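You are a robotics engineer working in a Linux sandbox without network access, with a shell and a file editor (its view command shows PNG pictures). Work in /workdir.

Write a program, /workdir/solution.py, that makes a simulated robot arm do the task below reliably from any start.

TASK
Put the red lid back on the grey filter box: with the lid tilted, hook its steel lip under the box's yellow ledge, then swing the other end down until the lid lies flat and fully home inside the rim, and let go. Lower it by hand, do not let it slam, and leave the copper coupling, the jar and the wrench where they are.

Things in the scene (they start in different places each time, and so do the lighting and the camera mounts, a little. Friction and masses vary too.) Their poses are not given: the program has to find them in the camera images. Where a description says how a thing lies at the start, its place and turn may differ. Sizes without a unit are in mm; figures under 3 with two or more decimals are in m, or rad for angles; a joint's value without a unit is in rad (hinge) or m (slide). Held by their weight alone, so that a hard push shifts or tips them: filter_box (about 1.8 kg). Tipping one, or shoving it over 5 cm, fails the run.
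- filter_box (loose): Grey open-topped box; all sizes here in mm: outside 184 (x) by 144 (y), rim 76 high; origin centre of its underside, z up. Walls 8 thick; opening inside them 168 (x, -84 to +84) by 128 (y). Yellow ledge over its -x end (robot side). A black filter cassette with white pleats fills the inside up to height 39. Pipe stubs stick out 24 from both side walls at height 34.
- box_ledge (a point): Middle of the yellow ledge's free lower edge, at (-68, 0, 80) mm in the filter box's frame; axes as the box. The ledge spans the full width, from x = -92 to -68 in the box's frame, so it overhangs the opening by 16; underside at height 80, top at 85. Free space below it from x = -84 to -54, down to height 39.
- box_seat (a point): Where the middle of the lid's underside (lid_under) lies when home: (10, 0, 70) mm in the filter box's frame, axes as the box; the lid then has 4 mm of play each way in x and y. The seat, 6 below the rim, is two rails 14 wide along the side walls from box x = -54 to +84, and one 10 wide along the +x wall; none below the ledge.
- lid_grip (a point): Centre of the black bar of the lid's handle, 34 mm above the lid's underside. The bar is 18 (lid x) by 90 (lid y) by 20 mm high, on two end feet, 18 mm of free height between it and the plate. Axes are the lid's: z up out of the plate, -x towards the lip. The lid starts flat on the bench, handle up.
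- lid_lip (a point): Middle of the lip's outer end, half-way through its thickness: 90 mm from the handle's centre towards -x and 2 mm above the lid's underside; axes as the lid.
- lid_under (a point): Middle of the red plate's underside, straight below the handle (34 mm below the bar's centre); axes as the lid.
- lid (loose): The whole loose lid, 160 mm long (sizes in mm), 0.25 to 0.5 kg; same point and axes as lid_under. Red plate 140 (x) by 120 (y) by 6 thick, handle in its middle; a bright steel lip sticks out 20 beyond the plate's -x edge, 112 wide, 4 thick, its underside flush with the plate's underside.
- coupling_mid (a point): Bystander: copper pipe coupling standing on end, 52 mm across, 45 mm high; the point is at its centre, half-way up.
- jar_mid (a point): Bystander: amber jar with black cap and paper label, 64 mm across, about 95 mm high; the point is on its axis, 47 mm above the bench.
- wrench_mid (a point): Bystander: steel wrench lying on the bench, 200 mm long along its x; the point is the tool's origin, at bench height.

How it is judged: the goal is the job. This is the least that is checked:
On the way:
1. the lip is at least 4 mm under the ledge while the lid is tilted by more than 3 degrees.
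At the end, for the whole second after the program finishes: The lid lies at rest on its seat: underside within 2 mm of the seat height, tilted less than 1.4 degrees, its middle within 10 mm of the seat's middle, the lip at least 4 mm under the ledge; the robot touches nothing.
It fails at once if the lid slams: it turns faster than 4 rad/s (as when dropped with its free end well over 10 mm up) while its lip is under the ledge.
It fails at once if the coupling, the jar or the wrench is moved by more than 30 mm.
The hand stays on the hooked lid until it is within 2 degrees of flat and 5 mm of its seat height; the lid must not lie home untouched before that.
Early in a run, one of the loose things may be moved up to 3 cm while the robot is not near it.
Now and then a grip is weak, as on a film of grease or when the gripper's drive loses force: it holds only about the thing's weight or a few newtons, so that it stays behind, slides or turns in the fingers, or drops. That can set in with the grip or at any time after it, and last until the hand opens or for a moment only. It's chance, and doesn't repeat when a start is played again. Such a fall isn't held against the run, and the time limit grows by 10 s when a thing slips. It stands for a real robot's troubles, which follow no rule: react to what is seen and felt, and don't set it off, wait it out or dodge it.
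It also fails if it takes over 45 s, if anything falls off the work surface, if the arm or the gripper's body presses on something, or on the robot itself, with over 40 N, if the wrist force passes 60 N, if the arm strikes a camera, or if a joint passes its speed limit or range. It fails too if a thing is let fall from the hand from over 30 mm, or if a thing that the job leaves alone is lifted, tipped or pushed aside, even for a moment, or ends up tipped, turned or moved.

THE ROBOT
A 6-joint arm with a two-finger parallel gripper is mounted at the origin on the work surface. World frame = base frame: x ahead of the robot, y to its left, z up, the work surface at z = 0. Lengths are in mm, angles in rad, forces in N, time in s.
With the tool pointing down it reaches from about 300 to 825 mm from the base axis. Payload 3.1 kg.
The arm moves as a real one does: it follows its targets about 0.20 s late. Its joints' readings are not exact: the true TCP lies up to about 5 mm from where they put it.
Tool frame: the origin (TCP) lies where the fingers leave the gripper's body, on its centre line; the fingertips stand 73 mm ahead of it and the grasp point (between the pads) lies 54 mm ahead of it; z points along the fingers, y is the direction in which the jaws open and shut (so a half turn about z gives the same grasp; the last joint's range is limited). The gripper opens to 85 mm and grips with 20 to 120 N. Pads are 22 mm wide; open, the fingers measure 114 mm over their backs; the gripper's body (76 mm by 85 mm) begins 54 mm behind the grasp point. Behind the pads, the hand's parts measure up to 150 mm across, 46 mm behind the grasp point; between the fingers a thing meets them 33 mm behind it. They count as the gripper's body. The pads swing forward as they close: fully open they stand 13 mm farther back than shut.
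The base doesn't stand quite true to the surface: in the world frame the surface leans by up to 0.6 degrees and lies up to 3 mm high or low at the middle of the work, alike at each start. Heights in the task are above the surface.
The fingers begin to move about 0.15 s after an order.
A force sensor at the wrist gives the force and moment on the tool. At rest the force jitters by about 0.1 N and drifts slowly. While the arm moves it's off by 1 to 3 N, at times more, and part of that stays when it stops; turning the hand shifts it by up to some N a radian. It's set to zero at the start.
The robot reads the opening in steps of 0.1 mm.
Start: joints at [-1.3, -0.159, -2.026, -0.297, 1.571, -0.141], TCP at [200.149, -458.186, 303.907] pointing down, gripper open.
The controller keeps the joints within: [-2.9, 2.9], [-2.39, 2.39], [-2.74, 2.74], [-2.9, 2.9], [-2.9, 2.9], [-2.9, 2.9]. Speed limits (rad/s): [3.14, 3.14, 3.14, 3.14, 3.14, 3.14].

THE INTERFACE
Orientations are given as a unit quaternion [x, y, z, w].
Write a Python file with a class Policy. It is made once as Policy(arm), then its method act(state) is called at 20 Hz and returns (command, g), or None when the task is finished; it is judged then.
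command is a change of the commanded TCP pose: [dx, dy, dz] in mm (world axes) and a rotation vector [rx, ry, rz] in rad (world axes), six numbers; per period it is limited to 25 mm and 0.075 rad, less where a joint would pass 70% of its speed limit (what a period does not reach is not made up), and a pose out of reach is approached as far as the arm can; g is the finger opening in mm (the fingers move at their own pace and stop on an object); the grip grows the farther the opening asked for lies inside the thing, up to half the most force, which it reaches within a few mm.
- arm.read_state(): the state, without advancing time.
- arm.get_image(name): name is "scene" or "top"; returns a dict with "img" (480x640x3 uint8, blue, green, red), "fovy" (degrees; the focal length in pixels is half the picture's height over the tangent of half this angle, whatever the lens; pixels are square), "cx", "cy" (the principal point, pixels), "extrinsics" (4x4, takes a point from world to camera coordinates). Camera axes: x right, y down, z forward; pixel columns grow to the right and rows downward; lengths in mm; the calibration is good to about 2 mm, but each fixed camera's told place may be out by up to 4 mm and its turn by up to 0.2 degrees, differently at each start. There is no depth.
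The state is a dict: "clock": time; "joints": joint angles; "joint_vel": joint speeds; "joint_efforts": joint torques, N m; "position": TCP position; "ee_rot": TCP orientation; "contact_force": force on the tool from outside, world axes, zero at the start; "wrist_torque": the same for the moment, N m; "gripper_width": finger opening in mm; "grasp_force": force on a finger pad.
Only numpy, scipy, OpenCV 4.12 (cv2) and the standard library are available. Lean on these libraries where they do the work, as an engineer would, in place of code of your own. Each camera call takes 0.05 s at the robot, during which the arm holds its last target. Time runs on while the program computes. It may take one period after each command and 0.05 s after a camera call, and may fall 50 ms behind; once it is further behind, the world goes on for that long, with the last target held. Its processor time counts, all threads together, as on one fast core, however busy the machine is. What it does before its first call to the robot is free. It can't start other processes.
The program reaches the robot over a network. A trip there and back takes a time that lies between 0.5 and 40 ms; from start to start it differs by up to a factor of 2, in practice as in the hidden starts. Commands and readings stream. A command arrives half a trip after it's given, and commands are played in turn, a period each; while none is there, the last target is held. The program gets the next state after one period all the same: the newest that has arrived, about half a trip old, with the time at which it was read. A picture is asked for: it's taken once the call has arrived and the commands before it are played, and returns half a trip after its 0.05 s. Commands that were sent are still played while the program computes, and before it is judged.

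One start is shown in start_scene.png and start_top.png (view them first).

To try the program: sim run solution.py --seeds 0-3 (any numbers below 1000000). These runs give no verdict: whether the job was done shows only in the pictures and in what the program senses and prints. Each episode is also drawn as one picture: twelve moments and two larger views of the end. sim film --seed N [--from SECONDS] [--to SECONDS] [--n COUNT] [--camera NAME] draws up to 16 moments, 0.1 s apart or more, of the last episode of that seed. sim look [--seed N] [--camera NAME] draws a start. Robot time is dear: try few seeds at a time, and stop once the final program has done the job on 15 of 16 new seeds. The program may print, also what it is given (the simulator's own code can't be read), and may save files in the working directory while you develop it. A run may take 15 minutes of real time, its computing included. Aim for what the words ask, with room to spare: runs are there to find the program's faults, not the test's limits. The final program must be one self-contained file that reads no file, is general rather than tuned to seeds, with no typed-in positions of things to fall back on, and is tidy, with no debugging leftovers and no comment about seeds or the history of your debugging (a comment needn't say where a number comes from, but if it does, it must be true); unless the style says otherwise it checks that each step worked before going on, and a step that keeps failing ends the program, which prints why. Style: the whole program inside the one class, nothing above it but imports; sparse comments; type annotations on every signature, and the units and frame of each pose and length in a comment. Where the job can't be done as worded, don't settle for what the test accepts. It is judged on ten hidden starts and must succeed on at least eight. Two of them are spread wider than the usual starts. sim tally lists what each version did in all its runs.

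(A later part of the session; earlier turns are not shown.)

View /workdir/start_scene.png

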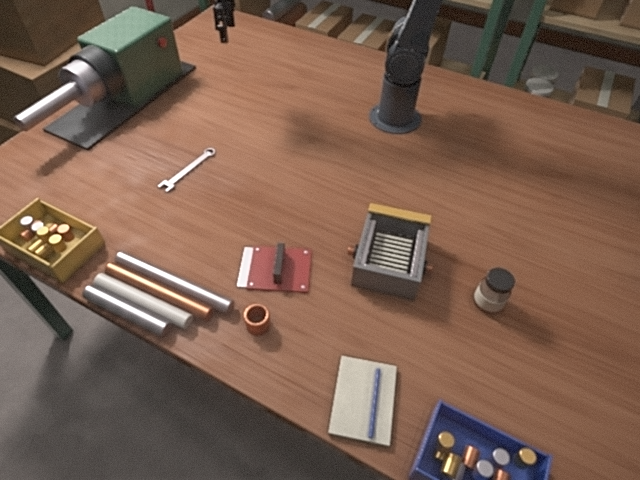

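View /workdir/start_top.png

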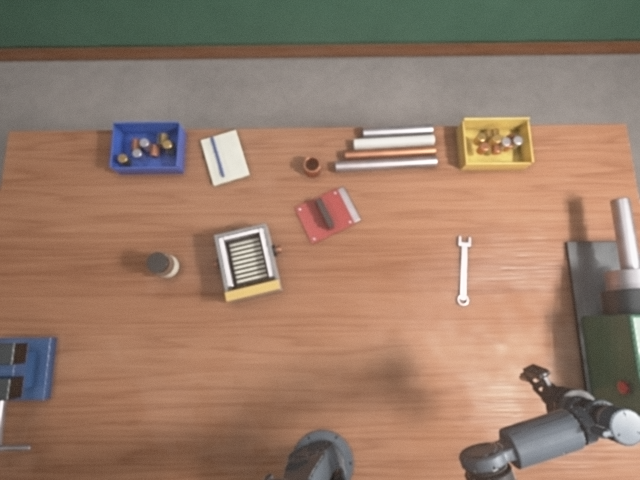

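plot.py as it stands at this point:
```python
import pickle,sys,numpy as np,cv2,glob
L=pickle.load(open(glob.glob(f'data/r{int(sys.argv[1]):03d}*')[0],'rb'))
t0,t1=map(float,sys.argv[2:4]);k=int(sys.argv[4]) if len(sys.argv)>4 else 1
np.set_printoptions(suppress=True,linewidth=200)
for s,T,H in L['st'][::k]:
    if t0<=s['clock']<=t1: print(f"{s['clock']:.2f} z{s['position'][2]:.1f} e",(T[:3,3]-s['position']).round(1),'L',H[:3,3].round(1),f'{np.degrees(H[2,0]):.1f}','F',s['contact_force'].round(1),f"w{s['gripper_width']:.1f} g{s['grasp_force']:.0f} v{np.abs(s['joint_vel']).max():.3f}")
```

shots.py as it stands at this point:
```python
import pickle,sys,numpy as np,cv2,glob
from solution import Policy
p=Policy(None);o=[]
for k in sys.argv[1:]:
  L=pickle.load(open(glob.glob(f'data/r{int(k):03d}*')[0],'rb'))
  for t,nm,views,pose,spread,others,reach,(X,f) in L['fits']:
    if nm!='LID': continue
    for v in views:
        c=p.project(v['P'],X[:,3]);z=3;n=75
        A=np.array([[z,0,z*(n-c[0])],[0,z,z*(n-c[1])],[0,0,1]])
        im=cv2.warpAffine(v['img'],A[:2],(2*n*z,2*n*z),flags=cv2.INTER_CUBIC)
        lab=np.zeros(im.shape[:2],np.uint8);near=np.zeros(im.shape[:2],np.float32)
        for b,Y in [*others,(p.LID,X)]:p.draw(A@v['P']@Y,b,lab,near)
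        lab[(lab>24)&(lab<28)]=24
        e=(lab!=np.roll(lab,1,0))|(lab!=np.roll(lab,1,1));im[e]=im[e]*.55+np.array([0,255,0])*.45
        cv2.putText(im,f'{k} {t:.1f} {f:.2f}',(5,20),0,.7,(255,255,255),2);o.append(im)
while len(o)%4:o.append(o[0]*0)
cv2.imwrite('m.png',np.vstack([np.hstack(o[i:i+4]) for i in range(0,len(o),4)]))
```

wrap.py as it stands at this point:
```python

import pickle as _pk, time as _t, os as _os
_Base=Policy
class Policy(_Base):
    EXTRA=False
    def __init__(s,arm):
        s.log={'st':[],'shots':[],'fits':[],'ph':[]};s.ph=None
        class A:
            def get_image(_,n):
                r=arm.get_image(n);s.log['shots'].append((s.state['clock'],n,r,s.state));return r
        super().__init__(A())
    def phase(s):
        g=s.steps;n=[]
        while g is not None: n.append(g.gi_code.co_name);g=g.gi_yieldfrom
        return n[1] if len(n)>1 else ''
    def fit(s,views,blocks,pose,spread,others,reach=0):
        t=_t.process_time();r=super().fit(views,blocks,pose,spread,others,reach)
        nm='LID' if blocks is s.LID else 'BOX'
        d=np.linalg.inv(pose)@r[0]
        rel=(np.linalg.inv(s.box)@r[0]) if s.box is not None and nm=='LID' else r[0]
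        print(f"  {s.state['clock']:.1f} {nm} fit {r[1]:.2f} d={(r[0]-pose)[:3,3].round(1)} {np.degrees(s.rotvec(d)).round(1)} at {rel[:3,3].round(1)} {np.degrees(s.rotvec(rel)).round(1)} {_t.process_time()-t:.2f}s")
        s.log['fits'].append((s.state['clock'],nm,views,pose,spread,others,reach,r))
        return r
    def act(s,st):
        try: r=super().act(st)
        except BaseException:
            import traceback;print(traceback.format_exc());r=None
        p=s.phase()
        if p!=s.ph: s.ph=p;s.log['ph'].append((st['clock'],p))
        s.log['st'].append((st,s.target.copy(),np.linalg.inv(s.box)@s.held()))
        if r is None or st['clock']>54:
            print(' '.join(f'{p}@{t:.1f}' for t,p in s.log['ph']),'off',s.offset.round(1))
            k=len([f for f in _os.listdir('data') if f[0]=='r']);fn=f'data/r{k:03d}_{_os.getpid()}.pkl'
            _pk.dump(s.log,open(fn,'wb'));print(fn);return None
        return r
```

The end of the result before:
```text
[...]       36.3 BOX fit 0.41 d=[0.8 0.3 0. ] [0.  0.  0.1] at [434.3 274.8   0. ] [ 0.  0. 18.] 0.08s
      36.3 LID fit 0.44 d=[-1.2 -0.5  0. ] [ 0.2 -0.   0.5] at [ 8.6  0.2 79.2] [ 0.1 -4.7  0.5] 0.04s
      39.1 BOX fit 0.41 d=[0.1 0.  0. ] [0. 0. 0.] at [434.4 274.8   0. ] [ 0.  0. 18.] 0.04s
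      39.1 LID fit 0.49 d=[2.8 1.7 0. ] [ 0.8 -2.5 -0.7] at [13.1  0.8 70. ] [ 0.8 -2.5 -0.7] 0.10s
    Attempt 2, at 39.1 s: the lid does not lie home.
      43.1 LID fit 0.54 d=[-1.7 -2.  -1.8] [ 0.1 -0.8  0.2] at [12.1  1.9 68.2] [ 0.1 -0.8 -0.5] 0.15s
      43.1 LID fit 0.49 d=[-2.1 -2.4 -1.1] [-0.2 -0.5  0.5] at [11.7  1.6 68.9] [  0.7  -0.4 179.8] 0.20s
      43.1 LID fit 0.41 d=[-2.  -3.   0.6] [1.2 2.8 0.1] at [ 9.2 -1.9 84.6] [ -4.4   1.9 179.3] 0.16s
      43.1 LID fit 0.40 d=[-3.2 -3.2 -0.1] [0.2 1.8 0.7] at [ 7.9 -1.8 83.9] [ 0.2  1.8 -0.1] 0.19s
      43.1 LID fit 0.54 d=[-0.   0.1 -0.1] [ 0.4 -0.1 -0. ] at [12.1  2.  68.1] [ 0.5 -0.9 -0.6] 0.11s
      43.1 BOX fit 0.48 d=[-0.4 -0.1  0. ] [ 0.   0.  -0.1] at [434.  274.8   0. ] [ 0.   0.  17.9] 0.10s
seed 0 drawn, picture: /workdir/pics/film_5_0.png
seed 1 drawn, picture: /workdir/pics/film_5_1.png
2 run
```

```bash
cd /workdir; python3 plot.py 1 10.5 19 2; python3 shots.py 1; ls data
```

View /workdir/pics/film_5_1.png

View /workdir/m.png

```text
10.58 z227.7 e [-0.1  1.3 -2.1] L [ 45.6  -1.3 140.4] 14.9 F [ 4.1 -2.5 -1.7] w16.9 g60 v0.022
10.98 z225.7 e [ 0.3  1.5 -3. ] L [ 45.5  -4.2 138.4] 14.8 F [ 4.2 -2.5 -1.8] w16.9 g60 v0.001
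11.08 z225.4 e [ 0.4  2.1 -9.6] L [ 45.6  -4.2 138.2] 14.9 F [ 4.1 -2.6 -1.7] w16.9 g60 v0.033
11.18 z223.4 e [  0.5   3.  -18.3] L [ 45.7  -4.1 136.2] 14.9 F [ 3.8 -2.6 -1.7] w16.9 g60 v0.101
11.28 z218.2 e [  0.4   2.8 -21.8] L [ 45.6  -3.  130.9] 14.9 F [ 3.7 -2.6 -1.2] w16.9 g60 v0.192
11.38 z209.6 e [  0.3   1.9 -18.1] L [ 45.3  -1.7 122.3] 14.8 F [ 4.  -2.8 -1.8] w16.9 g60 v0.228
11.48 z200.9 e [  0.3   1.  -10.3] L [ 44.9  -0.8 113.6] 14.8 F [ 4.  -2.5 -2.7] w16.9 g60 v0.197
11.58 z194.9 e [ 0.2  0.4 -4.4] L [ 44.7  -0.3 107.6] 14.7 F [ 4.  -2.3 -2.4] w16.9 g60 v0.121
11.68 z192.2 e [ 0.1  0.1 -1.6] L [ 44.8  -0.1 104.9] 14.8 F [ 4.1 -2.7 -1.7] w16.9 g60 v0.058
11.78 z191.3 e [-0.1  0.  -0.8] L [ 45.    0.  104.1] 14.8 F [ 4.3 -2.6 -1.8] w16.9 g60 v0.022
11.88 z191.0 e [-0.1  0.  -1.7] L [ 45.    0.  103.8] 14.9 F [ 4.1 -2.6 -1.9] w16.9 g60 v0.008
11.98 z190.7 e [-0.1  0.  -2.6] L [ 45.1   0.  103.5] 14.9 F [ 4.3 -2.5 -1.7] w16.9 g60 v0.016
12.08 z189.9 e [-0.1  0.  -2.9] L [ 45.    0.  102.7] 14.9 F [ 4.2 -2.5 -1.8] w16.9 g60 v0.023
12.18 z188.8 e [-0. -0. -3.] L [ 45.    0.  101.5] 14.8 F [ 4.2 -2.5 -1.8] w16.9 g60 v0.028
12.28 z187.6 e [-0. -0. -3.] L [ 44.9   0.  100.4] 14.8 F [ 4.  -2.4 -1.9] w16.9 g60 v0.031
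12.38 z186.4 e [-0. -0. -3.] L [44.9  0.  99.2] 14.8 F [ 3.9 -2.3 -1.8] w16.9 g60 v0.031
12.48 z185.3 e [-0. -0. -3.] L [44.9  0.  98. ] 14.8 F [ 4.1 -2.3 -1.7] w16.9 g60 v0.031
12.58 z184.1 e [-0. -0. -3.] L [44.9  0.  96.8] 14.8 F [ 4.2 -2.3 -1.8] w16.9 g60 v0.032
12.68 z182.9 e [-0. -0. -3.] L [44.9  0.  95.6] 14.8 F [ 4.  -2.6 -1.9] w16.9 g60 v0.033
12.78 z181.7 e [-0. -0. -3.] L [44.9  0.  94.4] 14.8 F [ 4.  -2.4 -1.7] w16.9 g60 v0.032
12.88 z180.5 e [-0.  0. -3.] L [44.9  0.  93.2] 14.8 F [ 4.  -2.4 -1.7] w16.9 g60 v0.031
12.98 z179.7 e [-0.1  0.  -1.6] L [45.1 -0.  92.9] 14.9 F [ 3.7 -2.7  0.2] w16.9 g60 v0.038
13.08 z179.2 e [-0.3  0.   2.4] L [45.5  0.1 92.5] 15.0 F [ 3.7 -3.   2.6] w16.9 g61 v0.020
13.18 z179.2 e [-0.3  0.1  2.5] L [45.6  0.2 92.4] 15.0 F [ 3.7 -2.9  2.3] w16.9 g61 v0.006
13.28 z179.1 e [-0.3  0.1  2.5] L [45.6  0.2 92.4] 15.0 F [ 3.5 -3.   2.2] w16.9 g61 v0.001
13.38 z178.8 e [-0.1  0.   2.9] L [45.2  0.3 92. ] 14.8 F [ 4.6 -3.7  3.5] w16.9 g61 v0.037
13.48 z179.0 e [ 0.1 -0.2  2.7] L [44.8  0.4 92.1] 14.7 F [ 4.4 -3.   1.8] w16.9 g61 v0.022
13.58 z179.3 e [-0.1 -0.4  2.4] L [45.3  0.7 92.4] 14.7 F [ 4.4 -2.5  0.2] w16.9 g60 v0.014
13.88 z180.4 e [-1.7  0.3  1.5] L [45.3  0.5 93.5] 14.7 F [ 4.  -2.5 -2. ] w16.9 g60 v0.008
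13.98 z181.3 e [-4.8  1.3  1. ] L [45.4  0.5 94.4] 14.8 F [ 3.9 -2.4 -1.7] w16.9 g60 v0.023
14.08 z182.0 e [-7.6  2.2  0.7] L [44.4  0.5 95.2] 14.8 F [ 4.3 -2.4 -1.3] w16.9 g60 v0.072
14.18 z181.5 e [-7.1  2.   1.5] L [41.1  0.5 94.6] 14.6 F [ 4.1 -2.4 -1.8] w16.9 g60 v0.108
14.28 z181.6 e [-5.   1.2  1.5] L [37.8  0.5 94.7] 14.6 F [ 4.1 -2.6 -2.1] w16.9 g60 v0.104
14.38 z182.5 e [-3.4  0.6  0.4] L [35.4  0.5 95.6] 14.7 F [ 4.2 -2.8 -1.8] w16.9 g60 v0.076
14.48 z182.8 e [-3.5  0.6 -0.4] L [33.8  0.6 95.9] 14.8 F [ 4.1 -2.4 -1.8] w16.9 g60 v0.048
14.58 z182.8 e [-4.9  1.1 -1.1] L [32.6  0.6 96. ] 14.8 F [ 4.4 -2.5 -2.1] w16.9 g60 v0.049
14.68 z182.5 e [-6.9  1.9 -1.8] L [31.   0.6 95.7] 14.8 F [ 4.3 -2.5 -1.9] w16.9 g60 v0.071
14.78 z181.9 e [-8.5  2.4 -2.3] L [28.6  0.6 95.1] 14.8 F [ 4.4 -2.6 -1.5] w16.9 g60 v0.100
14.88 z181.1 e [-9.2  2.7 -2.6] L [25.4  0.6 94.3] 14.8 F [ 4.1 -3.  -2.1] w16.9 g60 v0.123
14.98 z180.1 e [-8.9  2.5 -2.5] L [21.7  0.6 93.3] 14.8 F [ 3.9 -2.5 -2. ] w16.9 g60 v0.134
15.08 z179.1 e [-7.4  1.9 -2.1] L [17.9  0.7 92.3] 14.8 F [ 3.9 -2.2 -1.8] w16.9 g60 v0.130
15.18 z178.2 e [-5.4  1.1 -1.5] L [14.5  0.7 91.4] 14.8 F [ 4.1 -2.2 -1.9] w16.9 g60 v0.107
15.28 z177.5 e [-2.9  0.3 -1. ] L [11.9  0.6 90.7] 14.8 F [ 4.2 -2.4 -1.9] w16.9 g60 v0.077
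15.38 z177.1 e [-0.1 -0.2 -1.1] L [10.2  0.2 90.2] 14.8 F [ 4.  -2.8 -1.9] w16.9 g60 v0.038
15.48 z177.2 e [ 2.3 -0.8 -2.2] L [ 9.8 -0.  90.4] 14.8 F [ 4.1 -2.6 -1.8] w16.9 g60 v0.013
15.58 z175.2 e [ 6.1 -2.1 -1.7] L [ 7.8 -0.1 88.1] 14.2 F [ 3.7 -3.1 -1.5] w16.9 g60 v0.264
15.68 z172.5 e [ 9.  -3.1 -0.8] L [ 6.5 -0.1 85. ] 13.1 F [ 4.4 -2.6 -2.1] w16.9 g60 v0.351
15.78 z171.8 e [ 9.6 -3.3 -1.8] L [ 7.3 -0.1 83.8] 11.7 F [ 4.3 -2.3 -2.2] w16.9 g60 v0.514
15.88 z171.2 e [ 8.9 -3.  -2.4] L [ 7.9 -0.1 82.8] 10.1 F [ 4.4 -2.4 -2.3] w16.9 g60 v0.575
15.98 z171.6 e [ 7.1 -2.4 -3.6] L [ 8.9 -0.1 82.7] 8.5 F [ 4.2 -2.5 -2.3] w16.9 g60 v0.531
16.08 z172.3 e [ 4.9 -1.6 -4.6] L [ 9.9 -0.1 83.1] 7.1 F [ 4.7 -2.6 -2.1] w16.9 g60 v0.421
16.18 z171.5 e [ 3.1 -0.9 -3.8] L [10.  -0.1 82.1] 6.0 F [ 4.1 -2.6 -2.3] w16.9 g60 v0.285
16.28 z170.6 e [ 1.7 -0.4 -2.9] L [10.3 -0.2 81.1] 5.3 F [ 4.1 -2.8 -2.5] w16.9 g60 v0.150
16.38 z169.4 e [ 1.  -0.1 -1.7] L [10.4 -0.1 79.8] 4.9 F [ 3.8 -2.8 -2.5] w16.9 g60 v0.066
16.48 z168.5 e [ 0.6  0.  -0.8] L [10.5 -0.1 78.9] 4.7 F [ 4.3 -2.5 -2.6] w16.9 g60 v0.027
16.58 z168.1 e [ 0.5  0.  -0.5] L [10.5  0.2 78.5] 4.6 F [ 4.1 -2.4 -2.5] w16.9 g60 v0.012
16.83 z167.7 e [ 1.3 -0.2 -0.8] L [10.7  0.  78.1] 4.5 F [ 4.  -2.5 -2.5] w16.9 g60 v0.014
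16.93 z167.5 e [ 2.8 -0.8 -1.8] L [10.6 -0.  77.8] 4.4 F [ 4.3 -2.6 -2.5] w16.9 g60 v0.086
17.03 z166.9 e [ 4.2 -1.4 -2.7] L [10.7 -0.1 77.3] 3.9 F [ 3.9 -2.6 -2. ] w16.9 g60 v0.199
17.13 z166.0 e [ 4.1 -1.4 -2.7] L [10.8 -0.1 76.2] 3.0 F [ 3.9 -2.4 -2. ] w16.9 g60 v0.311
17.23 z164.9 e [ 2.9 -1.  -2. ] L [11.  -0.1 75.1] 1.9 F [ 4.2 -2.8 -2.6] w16.9 g60 v0.308
17.33 z163.9 e [ 1.4 -0.5 -1. ] L [11.1 -0.1 74. ] 1.0 F [ 4.2 -2.5 -2.9] w16.9 g60 v0.225
17.43 z163.3 e [ 0.6 -0.2 -0.9] L [11.1 -0.1 73.4] 0.4 F [ 4.  -2.7 -3. ] w16.9 g60 v0.116
17.53 z163.0 e [ 0.2 -0.  -1.6] L [11.  -0.1 73.1] 0.2 F [ 4.  -2.6 -3.1] w16.9 g60 v0.045
17.63 z162.6 e [ 0.1  0.  -2.2] L [11.  -0.1 72.7] 0.1 F [ 4.  -2.4 -3. ] w16.9 g60 v0.014
17.73 z161.7 e [ 0.1 -0.  -2.3] L [10.8 -0.1 71.8] -0.0 F [ 3.8 -2.4 -2.8] w16.9 g60 v0.018
17.83 z160.5 e [ 0.3 -0.1 -2.2] L [10.5 -0.1 70.7] -0.1 F [ 4.1 -2.3 -2.7] w16.9 g60 v0.019
17.93 z159.4 e [ 0.4 -0.1 -2. ] L [10.3 -0.1 69.5] -0.2 F [ 4.1 -2.4 -1.4] w16.9 g60 v0.015
18.03 z159.5 e [-0.2  0.1 -3.1] L [11.2 -0.  69.6] -0.0 F [ 3.6 -2.4 -0.2] w16.9 g60 v0.043
18.13 z159.4 e [-0.8  0.3 -4. ] L [12.   0.  69.5] 0.1 F [ 3.1 -2.2  1.6] w16.9 g61 v0.038
18.23 z159.1 e [-0.5  0.1 -0.8] L [12.7  0.1 69.2] 0.2 F [ 2.6 -2.2  3.7] w16.9 g61 v0.051
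18.33 z159.0 e [-0.6  0.   0.2] L [13.1  0.2 69.1] 0.3 F [ 2.8 -2.2  5.8] w16.9 g61 v0.003
18.43 z158.3 e [-0.2  0.1  1. ] L [12.7 -0.2 68.4] 0.2 F [ 3.8 -2.6 -0.4] w27.7 g0 v0.017
18.53 z158.4 e [-0.3  0.1  2.4] L [12.7 -0.1 68.5] 0.2 F [ 3.8 -2.5 -0. ] w42.6 g0 v0.014
18.63 z158.8 e [-0.5  0.2  9.6] L [13.  -0.1 68.9] 0.3 F [ 4.2 -2.4  0.4] w57.5 g0 v0.008
18.73 z157.7 e [ 0.4 -0.1 24.5] L [11.5 -0.1 67.8] -0.0 F [ 4.6 -2.5  0.2] w59.9 g0 v0.115
18.83 z160.4 e [ 1.9 -0.7 41.8] L [ 9.2 -0.1 70.5] -0.4 F [ 3.8 -1.6 -1.2] w60.1 g0 v0.227
18.93 z173.1 e [ 1.1 -0.3 45.8] L [10.3 -0.1 83.2] -0.3 F [ 4.4 -2.1 -1. ] w60.1 g0 v0.360
g0_861.pkl
g0_861.png
g1_863.pkl
g1_863.png
r000_4643.pkl
r001_5605.pkl
```

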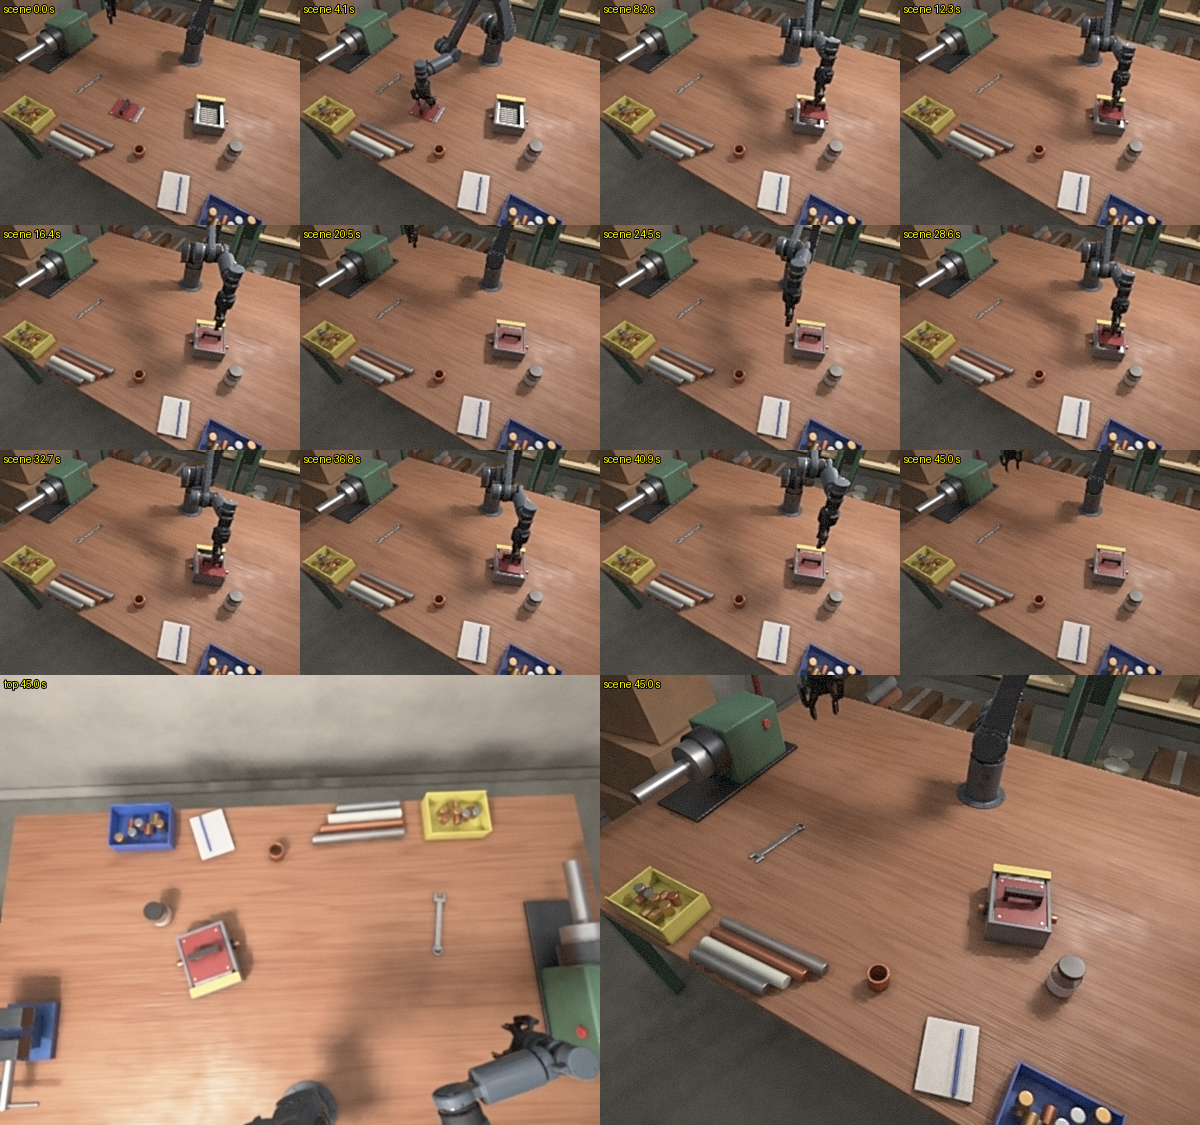

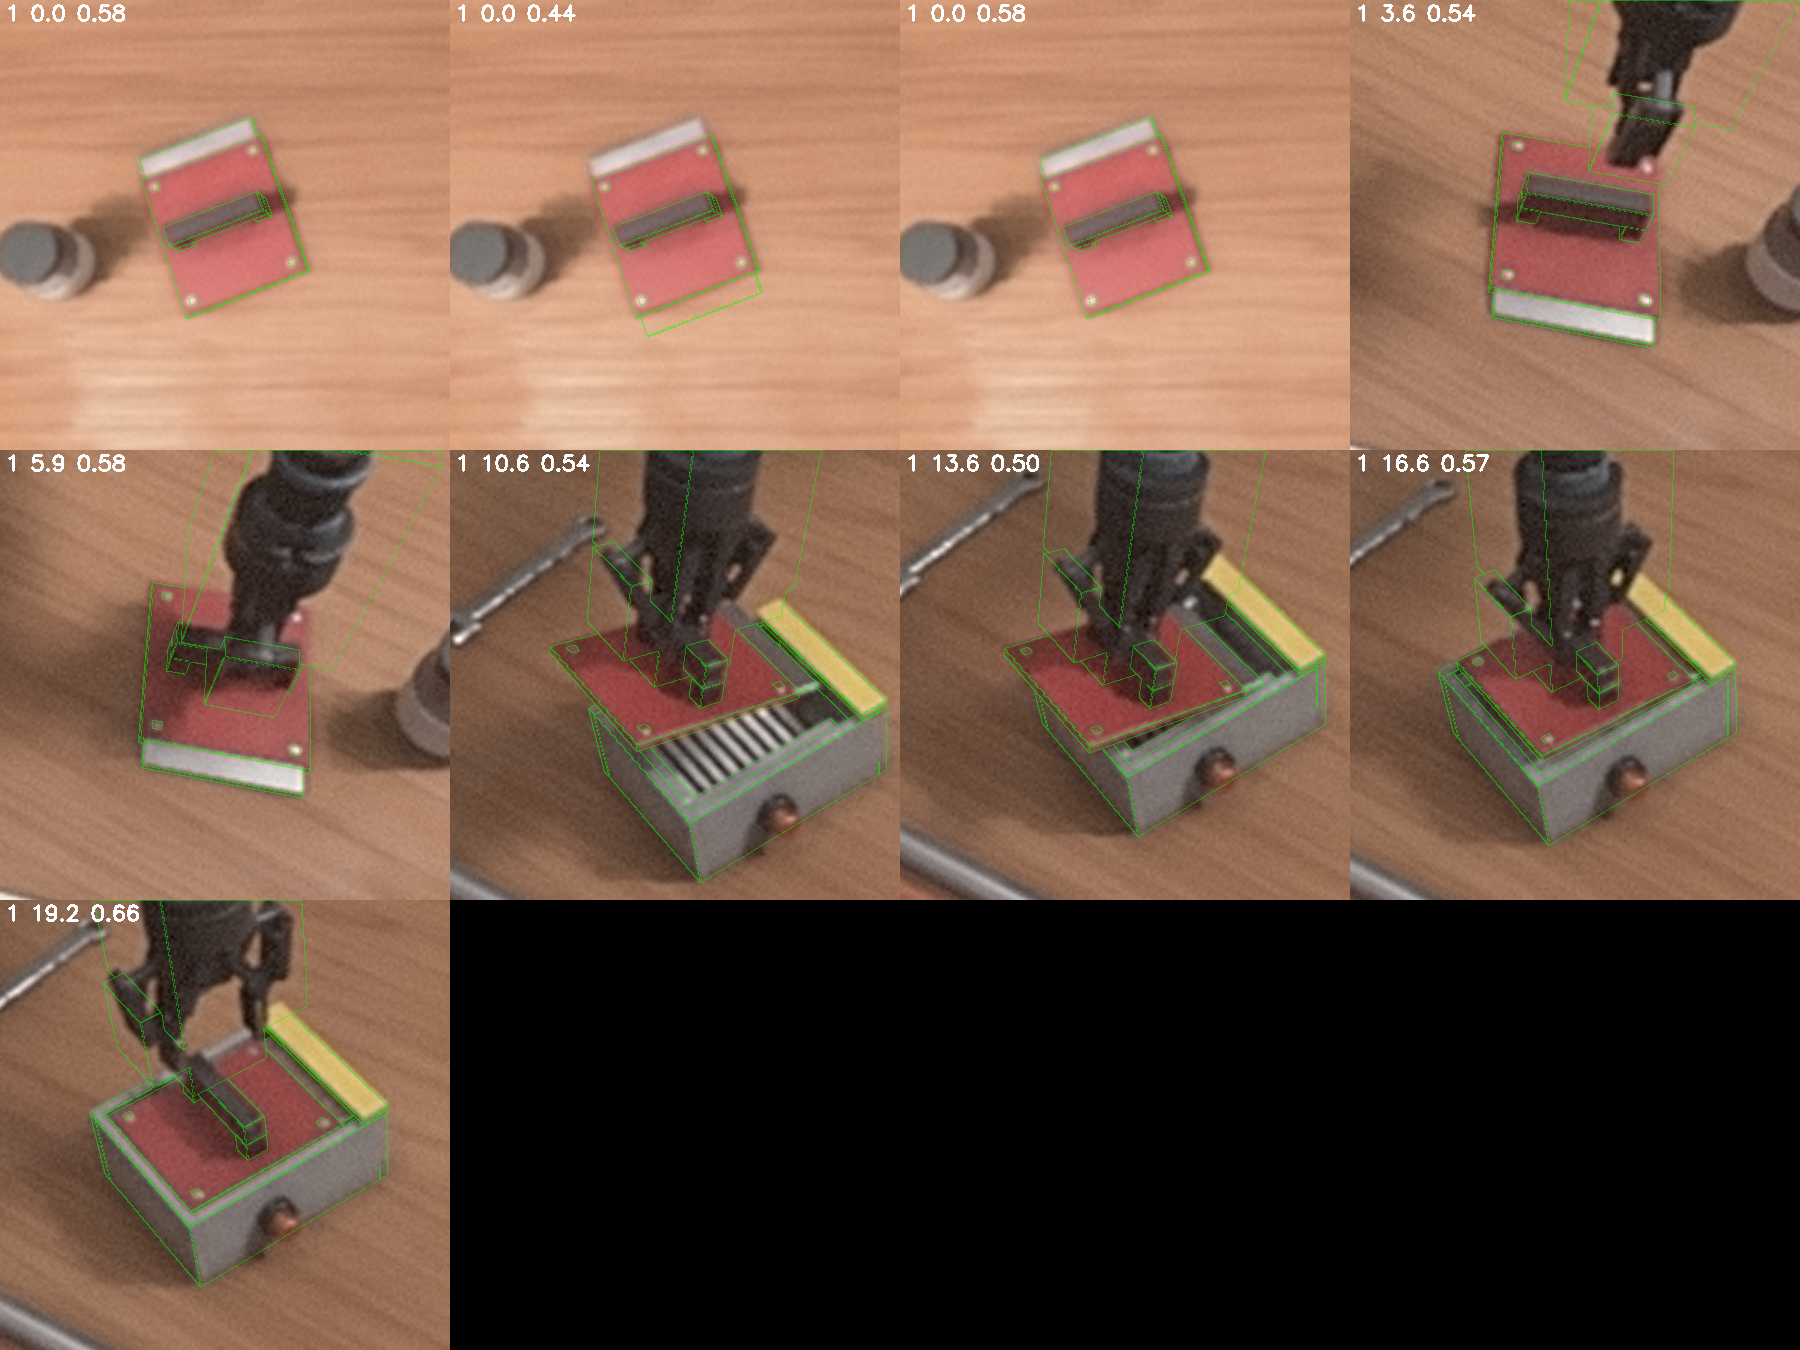

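```bash
cd /workdir; python3 - <<'E'
w=open('wrap.py').read()
w=w.replace("st['clock']>54","st['clock']>s.LIMIT").replace("    EXTRA=False\n","""    LIMIT=43.5
    AUDIT=True
    def job(s):
        yield from _Base.job(s)
        if s.AUDIT and s.state['clock']<38 and not s.holding:
            print('AUDIT')
            yield from s.move(s.start@s.pose((0,0,0),(0,0,.5*(s.polar(s.target)[3]-s.polar(s.start)[3]))),470,1.3)
            v=[s.look('top'),s.look('scene')];h=s.in_box(0,0,10,70)
            s.box=s.refine(v,s.BOX,s.box,(5,5,5,0,0,.1),[(s.LID,h)])
            s.refine(v,s.LID,h,(9,9,9,.1,.1,.1),[(s.BOX,s.box)])
""").replace("return n[1] if len(n)>1 else ''","return n[2] if len(n)>2 else ''")
open('wrap.py','w').write(w)
E
(cat solution.py wrap.py; echo "    ATTEMPTS=1") > dev.py; sim run dev.py --seeds 1; python3 plot.py 2 9 17 2; python3 shots.py 2
```

View /workdir/m.png

```text
seed 1: ran (20.4 s, 0.96 s of it while the program computed)
  peaks (forces smoothed over 0.04 s; joint_speed as a share of its limit): {'wrist_N': 7.64, 'joint_speed': 0.28}
  printed:
      0.0 BOX fit 0.59 d=[-3.4 -0.   0. ] [0.  0.  0.7] at [432.5 276.7   0. ] [ 0.   0.  17.9] 0.10s
      0.0 BOX fit 0.62 d=[ 2.8 -7.1  0. ] [0.  0.  0.2] at [435.3 269.6   0. ] [ 0.   0.  18.1] 0.10s
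      0.0 LID fit 0.57 d=[-0.1 -1.2  0. ] [ 0.   0.  -0.6] at [  16.5 -430.8    0. ] [  -0.    -0.  -102.6] 0.04s
      0.0 LID fit 0.38 d=[-0.1 -0.9  0. ] [ 0.   0.  -0.6] at [  16.6 -430.5    0. ] [ 0.   0.  77.4] 0.04s
      0.0 LID fit 0.57 d=[-0. -0.  0.] [0. 0. 0.] at [  16.5 -430.8    0. ] [  -0.    -0.  -102.6] 0.02s
      2.5 LID fit 0.57 d=[4.5 0.3 0. ] [0.  0.  0.4] at [  20.9 -431.9    0. ] [  -0.    -0.  -102.2] 0.06s
      4.8 LID fit 0.56 d=[-0.4  1.8  0. ] [-0.3  0.   0.4] at [  20.6 -431.5    0. ] [  -0.3    0.2 -102.1] 0.07s
      8.0 BOX fit 0.31 d=[0.  0.2 0. ] [0.  0.  0.2] at [433.4 274.8   0. ] [ 0.   0.  18.3] 0.07s
      8.0 LID fit 0.43 d=[ 2.2 -0.8  0. ] [ 0.8  0.  -0.1] at [ 47.   -1.5 138.6] [  0.8 -14.9  -0.3] 0.06s
      10.5 BOX fit 0.33 d=[ 0.  -0.6  0. ] [ 0.   0.  -0.6] at [433.4 274.2   0. ] [ 0.   0.  17.7] 0.04s
      10.5 LID fit 0.31 d=[-1.8  0.4  0. ] [-0.4  0.2  0.3] at [42.9  1.7 92.8] [ -0.3 -14.7   0.7] 0.07s
      13.5 BOX fit 0.41 d=[0.7 0.8 0. ] [0.  0.  0.4] at [434.2 275.    0. ] [ 0.   0.  18.1] 0.09s
      13.5 LID fit 0.45 d=[-0.3 -0.7  0. ] [0.1 0.  0. ] at [ 9.  -0.9 78.6] [ 0.  -4.6 -0.4] 0.03s
      16.2 BOX fit 0.40 d=[0.3 0.1 0. ] [ 0.   0.  -0.1] at [434.5 275.    0. ] [ 0.  0. 18.] 0.05s
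      16.2 LID fit 0.50 d=[3.6 1.7 0. ] [ 1.  -2.9 -0.5] at [13.7  0.5 70. ] [ 1.  -2.9 -0.4] 0.12s
    Attempt 1, at 16.2 s: the lid does not lie home.
    Giving up: every attempt failed.
    AUDIT
      18.7 BOX fit 0.44 d=[-0.6 -0.2 -0.3] [ 0.  0. -0.] at [ 4.338e+02  2.748e+02 -3.000e-01] [ 0.  0. 18.] 0.10s
      18.7 LID fit 0.55 d=[ 1.6  2.4 -2. ] [ 0.1 -0.7 -0.2] at [12.9  1.8 68.3] [ 0.1 -0.7 -0.2] 0.21s
    pick@0.0 lift@4.8 present@5.8 find_rails@8.0 hook@10.5 lower@12.2 let_go@15.2 step@16.2 @18.7 off [-0.4  0.7 -3.3]
    data/r002_8093.pkl
seed 1 drawn, picture: /workdir/pics/film_6_1.png
1 run
9.03 z191.4 e [-0.1 -0.  -0.7] L [ 45.1   0.1 104.1] 14.9 F [-5.7  6.9 -3.6] w16.8 g62 v0.020
9.13 z191.0 e [-0.1 -0.1 -1.6] L [ 45.1   0.1 103.7] 14.9 F [-5.8  7.  -3.5] w16.8 g62 v0.008
9.23 z190.8 e [-0.1 -0.1 -2.5] L [ 45.1   0.1 103.5] 14.9 F [-5.7  7.1 -3.2] w16.8 g62 v0.018
9.33 z190.0 e [-0. -0. -3.] L [ 45.    0.  102.7] 14.9 F [-5.8  7.1 -3.3] w16.8 g62 v0.029
9.43 z188.9 e [-0.  -0.  -3.1] L [ 45.    0.  101.6] 14.8 F [-5.8  7.1 -3.4] w16.8 g62 v0.038
9.53 z187.8 e [-0.  -0.  -3.1] L [ 44.9   0.  100.5] 14.8 F [-5.9  7.1 -3.5] w16.8 g62 v0.040
9.63 z186.6 e [-0.  -0.  -3.1] L [44.9  0.  99.3] 14.8 F [-5.8  7.1 -3.4] w16.8 g62 v0.041
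9.73 z185.4 e [-0.  -0.  -3.1] L [44.9  0.  98.1] 14.8 F [-5.7  7.1 -3.3] w16.8 g62 v0.043
9.83 z184.2 e [-0.  -0.  -3.1] L [44.9  0.  96.9] 14.8 F [-5.7  7.  -3.3] w16.8 g62 v0.044
9.93 z183.5 e [-0.1 -0.1 -1.7] L [45.2  0.1 92.9] 14.9 F [-6.   6.8 -1.3] w16.8 g62 v0.050
10.03 z182.9 e [-0.2 -0.1  2.6] L [45.6  0.1 92.3] 15.0 F [-6.   6.1  1.5] w16.8 g63 v0.031
10.13 z182.8 e [-0.3 -0.1  2.7] L [45.6  0.1 92.3] 15.0 F [-6.   6.3  1.7] w16.8 g63 v0.003
10.23 z182.8 e [-0.2 -0.   2.7] L [45.5  0.  92.2] 14.9 F [-4.9  6.6  2.1] w16.8 g63 v0.047
10.33 z182.9 e [0.  0.3 2.6] L [45.  -0.2 92.3] 14.8 F [-4.9  7.2  0.5] w16.8 g63 v0.043
10.43 z183.2 e [0.3 0.4 2.3] L [44.6 -0.2 92.5] 14.7 F [-5.4  7.4 -0.8] w16.8 g62 v0.024
10.53 z183.4 e [0.2 0.3 2. ] L [42.9  1.7 92.8] 14.6 F [-5.6  7.3 -2.4] w16.8 g62 v0.012
10.78 z184.2 e [-0.9 -0.8  1.5] L [42.8  2.1 93.5] 14.6 F [-5.8  7.2 -3.6] w16.8 g62 v0.008
10.88 z184.8 e [-3.4 -2.2  1.2] L [42.9  2.1 94.2] 14.7 F [-5.8  7.1 -3.6] w16.8 g62 v0.020
10.97 z186.4 e [-6.3 -3.9  0.1] L [43.2  2.2 95.8] 14.8 F [-5.1  7.2 -2.9] w16.8 g62 v0.056
11.07 z186.3 e [-6.  -4.   0.5] L [40.7  1.8 95.7] 14.8 F [-6.   7.1 -3.2] w16.8 g62 v0.091
11.18 z185.9 e [-4.  -3.1  0.9] L [37.4  1.4 95.3] 14.7 F [-5.8  6.9 -3.4] w16.8 g62 v0.090
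11.28 z185.8 e [-2.2 -2.3  0.8] L [34.6  1.3 95.2] 14.6 F [-5.7  7.2 -3.7] w16.8 g62 v0.068
11.38 z186.4 e [-2.5 -2.5 -0.3] L [33.4  1.5 95.8] 14.7 F [-5.4  7.3 -3.3] w16.8 g62 v0.042
11.47 z186.5 e [-4.2 -2.5 -1. ] L [32.3  1.1 95.9] 14.8 F [-5.4  6.9 -3.7] w16.8 g62 v0.042
11.57 z186.2 e [-6.6 -2.8 -1.8] L [31.   0.6 95.7] 14.8 F [-5.6  7.1 -3.5] w16.8 g62 v0.060
11.68 z185.7 e [-8.5 -3.  -2.3] L [28.8  0.3 95.1] 14.8 F [-5.7  6.9 -3.7] w16.8 g62 v0.087
11.78 z184.9 e [-9.5 -2.9 -2.6] L [25.8 -0.1 94.3] 14.8 F [-5.5  7.2 -3.5] w16.8 g62 v0.110
11.88 z183.9 e [-9.4 -2.5 -2.6] L [22.2 -0.5 93.4] 14.8 F [-5.9  7.2 -3.2] w16.8 g62 v0.120
11.97 z182.9 e [-8.2 -1.6 -2.2] L [18.6 -1.  92.4] 14.8 F [-5.5  6.5 -3.3] w16.8 g62 v0.117
12.07 z182.0 e [-6.3 -0.6 -1.6] L [15.2 -1.4 91.5] 14.8 F [-5.4  7.3 -3.9] w16.8 g62 v0.099
12.18 z181.3 e [-3.7  0.1 -1. ] L [12.5 -1.2 90.7] 14.8 F [-5.9  7.2 -3.5] w16.8 g62 v0.072
12.28 z180.8 e [-0.6  0.6 -1.1] L [10.5 -0.7 90.3] 14.8 F [-5.8  7.2 -3.6] w16.8 g62 v0.038
12.38 z180.9 e [ 2.1  1.1 -2.2] L [ 9.9 -0.3 90.4] 14.8 F [-5.8  7.  -3.8] w16.8 g62 v0.017
12.47 z179.3 e [ 5.8  2.4 -2.1] L [ 8.1 -0.5 88.6] 14.3 F [-5.9  7.1 -3. ] w16.8 g62 v0.248
12.57 z176.3 e [ 9.3  3.3 -0.8] L [ 6.3 -0.4 85.1] 13.1 F [-5.6  7.  -3.4] w16.8 g62 v0.353
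12.68 z175.7 e [10.4  2.7 -1.9] L [ 6.9  0.5 84. ] 11.9 F [-5.6  7.1 -2.6] w16.8 g62 v0.510
12.78 z174.0 e [10.4  1.6 -1.4] L [ 7.   1.6 81.8] 10.1 F [-5.8  7.  -2.9] w16.8 g62 v0.580
12.88 z172.6 e [ 9.   0.8 -0.8] L [ 7.4  1.9 79.9] 8.4 F [-5.2  7.1 -3.5] w16.8 g62 v0.538
12.97 z172.2 e [ 6.9  0.  -0.7] L [ 7.9  2.  79.1] 6.9 F [-5.1  7.2 -3. ] w16.8 g62 v0.427
13.07 z172.2 e [ 4.9 -0.7 -0.7] L [ 8.4  2.1 79. ] 5.8 F [-5.3  7.5 -3.1] w16.8 g62 v0.290
13.18 z172.7 e [ 3.1 -0.9 -1.2] L [ 9.2  1.8 79.4] 5.2 F [-5.3  7.5 -3. ] w16.8 g62 v0.155
13.28 z173.1 e [ 1.6 -0.8 -1.6] L [10.1  1.3 79.8] 4.9 F [-5.   7.5 -3.1] w16.8 g62 v0.072
13.38 z172.4 e [ 1.  -0.4 -0.9] L [10.3  0.7 79. ] 4.7 F [-5.2  7.4 -3.2] w16.8 g62 v0.028
13.47 z172.0 e [ 0.7 -0.1 -0.6] L [ 9.  -0.9 78.6] 4.6 F [-5.3  7.2 -3.1] w16.8 g62 v0.012
13.73 z171.5 e [ 1.   0.5 -0.6] L [ 9.3 -1.2 78.1] 4.5 F [-5.2  7.3 -3.2] w16.8 g62 v0.008
13.83 z171.4 e [ 2.3  1.2 -1.3] L [ 9.3 -1.2 77.9] 4.4 F [-5.1  7.2 -3.4] w16.8 g62 v0.056
13.93 z171.0 e [ 3.9  1.9 -2.2] L [ 9.4 -1.1 77.5] 4.1 F [-5.4  7.3 -3.2] w16.8 g62 v0.137
14.03 z170.3 e [ 4.5  2.2 -2.6] L [ 9.7 -0.9 76.8] 3.4 F [-5.3  7.1 -3.2] w16.8 g62 v0.230
14.13 z169.3 e [ 4.   2.  -2.3] L [10.1 -0.7 75.7] 2.5 F [-5.2  7.2 -3.2] w16.8 g62 v0.281
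14.23 z168.4 e [ 2.7  1.3 -1.7] L [10.5 -0.4 74.7] 1.6 F [-5.2  7.2 -2.7] w16.8 g62 v0.251
14.33 z167.6 e [ 1.3  0.7 -0.9] L [10.8 -0.2 73.9] 0.8 F [-5.2  7.2 -3. ] w16.8 g62 v0.178
14.43 z167.1 e [ 0.5  0.3 -0.9] L [11.  -0.1 73.4] 0.4 F [-5.   7.4 -3.3] w16.8 g62 v0.091
14.53 z166.8 e [ 0.2  0.1 -1.6] L [11.  -0.  73.1] 0.1 F [-5.1  7.3 -3.2] w16.8 g62 v0.035
14.63 z166.4 e [ 0.1  0.  -2.2] L [11.  -0.  72.7] 0.1 F [-4.9  7.3 -3.1] w16.8 g62 v0.016
14.73 z165.5 e [ 0.2  0.1 -2.2] L [10.7 -0.  71.7] -0.1 F [-5.1  7.3 -3.1] w16.8 g62 v0.021
14.83 z164.3 e [ 0.3  0.1 -2.1] L [10.4 -0.1 70.6] -0.2 F [-4.9  7.4 -3. ] w16.8 g62 v0.023
14.93 z163.8 e [ 0.  -0.1 -2.6] L [10.8  0.  70.1] -0.1 F [-5.3  7.3 -1.7] w16.8 g62 v0.059
15.03 z163.7 e [-0.6 -0.3 -3.5] L [11.7  0.2 70. ] 0.0 F [-5.4  6.8 -0.2] w16.8 g62 v0.049
15.13 z163.5 e [-1.1 -0.6 -4.3] L [12.5  0.3 69.8] 0.2 F [-5.8  6.6  1.7] w16.8 g63 v0.044
15.23 z163.3 e [-0.6 -0.3 -0.9] L [13.2  0.4 69.6] 0.3 F [-6.3  6.8  3.5] w16.8 g63 v0.059
15.33 z162.9 e [-0.4 -0.2  0.5] L [13.5  0.5 69.2] 0.3 F [-8.9  4.3  7. ] w16.8 g64 v0.003
15.43 z162.6 e [-0.4 -0.1  0.8] L [13.4  0.3 68.9] 0.3 F [-5.3  6.8 -0.1] w26.4 g0 v0.020
15.53 z162.5 e [-0.3 -0.   2.5] L [13.3  0.3 68.8] 0.3 F [-5.2  6.9 -0.6] w41.3 g0 v0.005
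15.63 z162.6 e [-0.4 -0.1 10. ] L [13.4  0.3 68.9] 0.3 F [-5.1  7.  -0.5] w56.2 g0 v0.007
15.73 z162.1 e [ 0.3  0.3 24.3] L [12.   0.1 68.4] 0.0 F [-5.   7.4 -1.1] w59.9 g0 v0.139
15.83 z165.4 e [ 1.7  1.  40.9] L [ 9.8 -0.  71.7] -0.3 F [-5.1  7.  -1.2] w60.1 g0 v0.279
15.93 z176.5 e [ 1.3  0.8 46.6] L [10.2  0.  82.8] -0.2 F [-4.7  7.5 -0. ] w60.1 g0 v0.438
16.03 z192.3 e [ 0.8  0.6 41.6] L [10.8  0.1 98.6] -0.1 F [-5.2  7.  -0.3] w60.1 g0 v0.534
16.13 z209.0 e [ 0.4  0.5 29.4] L [ 11.4   0.2 115.3] -0.0 F [-5.8  7.  -0.2] w60.1 g0 v0.478
16.42 z234.0 e [ 4.8 -7.   5.1] L [ 11.2   0.2 140.3] 0.1 F [-5.   7.3  0.1] w60.1 g0 v0.094
16.52 z236.0 e [ 14.2 -24.6   4.5] L [ 11.4  -0.1 142.3] 0.1 F [-5.6  7.7 -0.1] w60.1 g0 v0.044
16.62 z237.4 e [ 24.9 -48.4   5.4] L [ 12.7  -5.6 143.7] 0.1 F [-4.9  8.1 -0.1] w60.1 g0 v0.185
16.72 z239.1 e [ 33.5 -75.9   6.9] L [ 15.6 -20.  145.4] 0.1 F [-5.4  8.7 -0.2] w60.1 g0 v0.376
16.82 z241.1 e [ 35.3 -97.6   8.3] L [ 19.4 -44.7 147.4] 0.1 F [-4.8  9.5 -1. ] w60.1 g0 v0.582
16.92 z243.7 e [  30.3 -110.2    9. ] L [ 22.8 -79.9 150. ] 0.1 F [-2.8  8.3  0.7] w60.1 g0 v0.754
```

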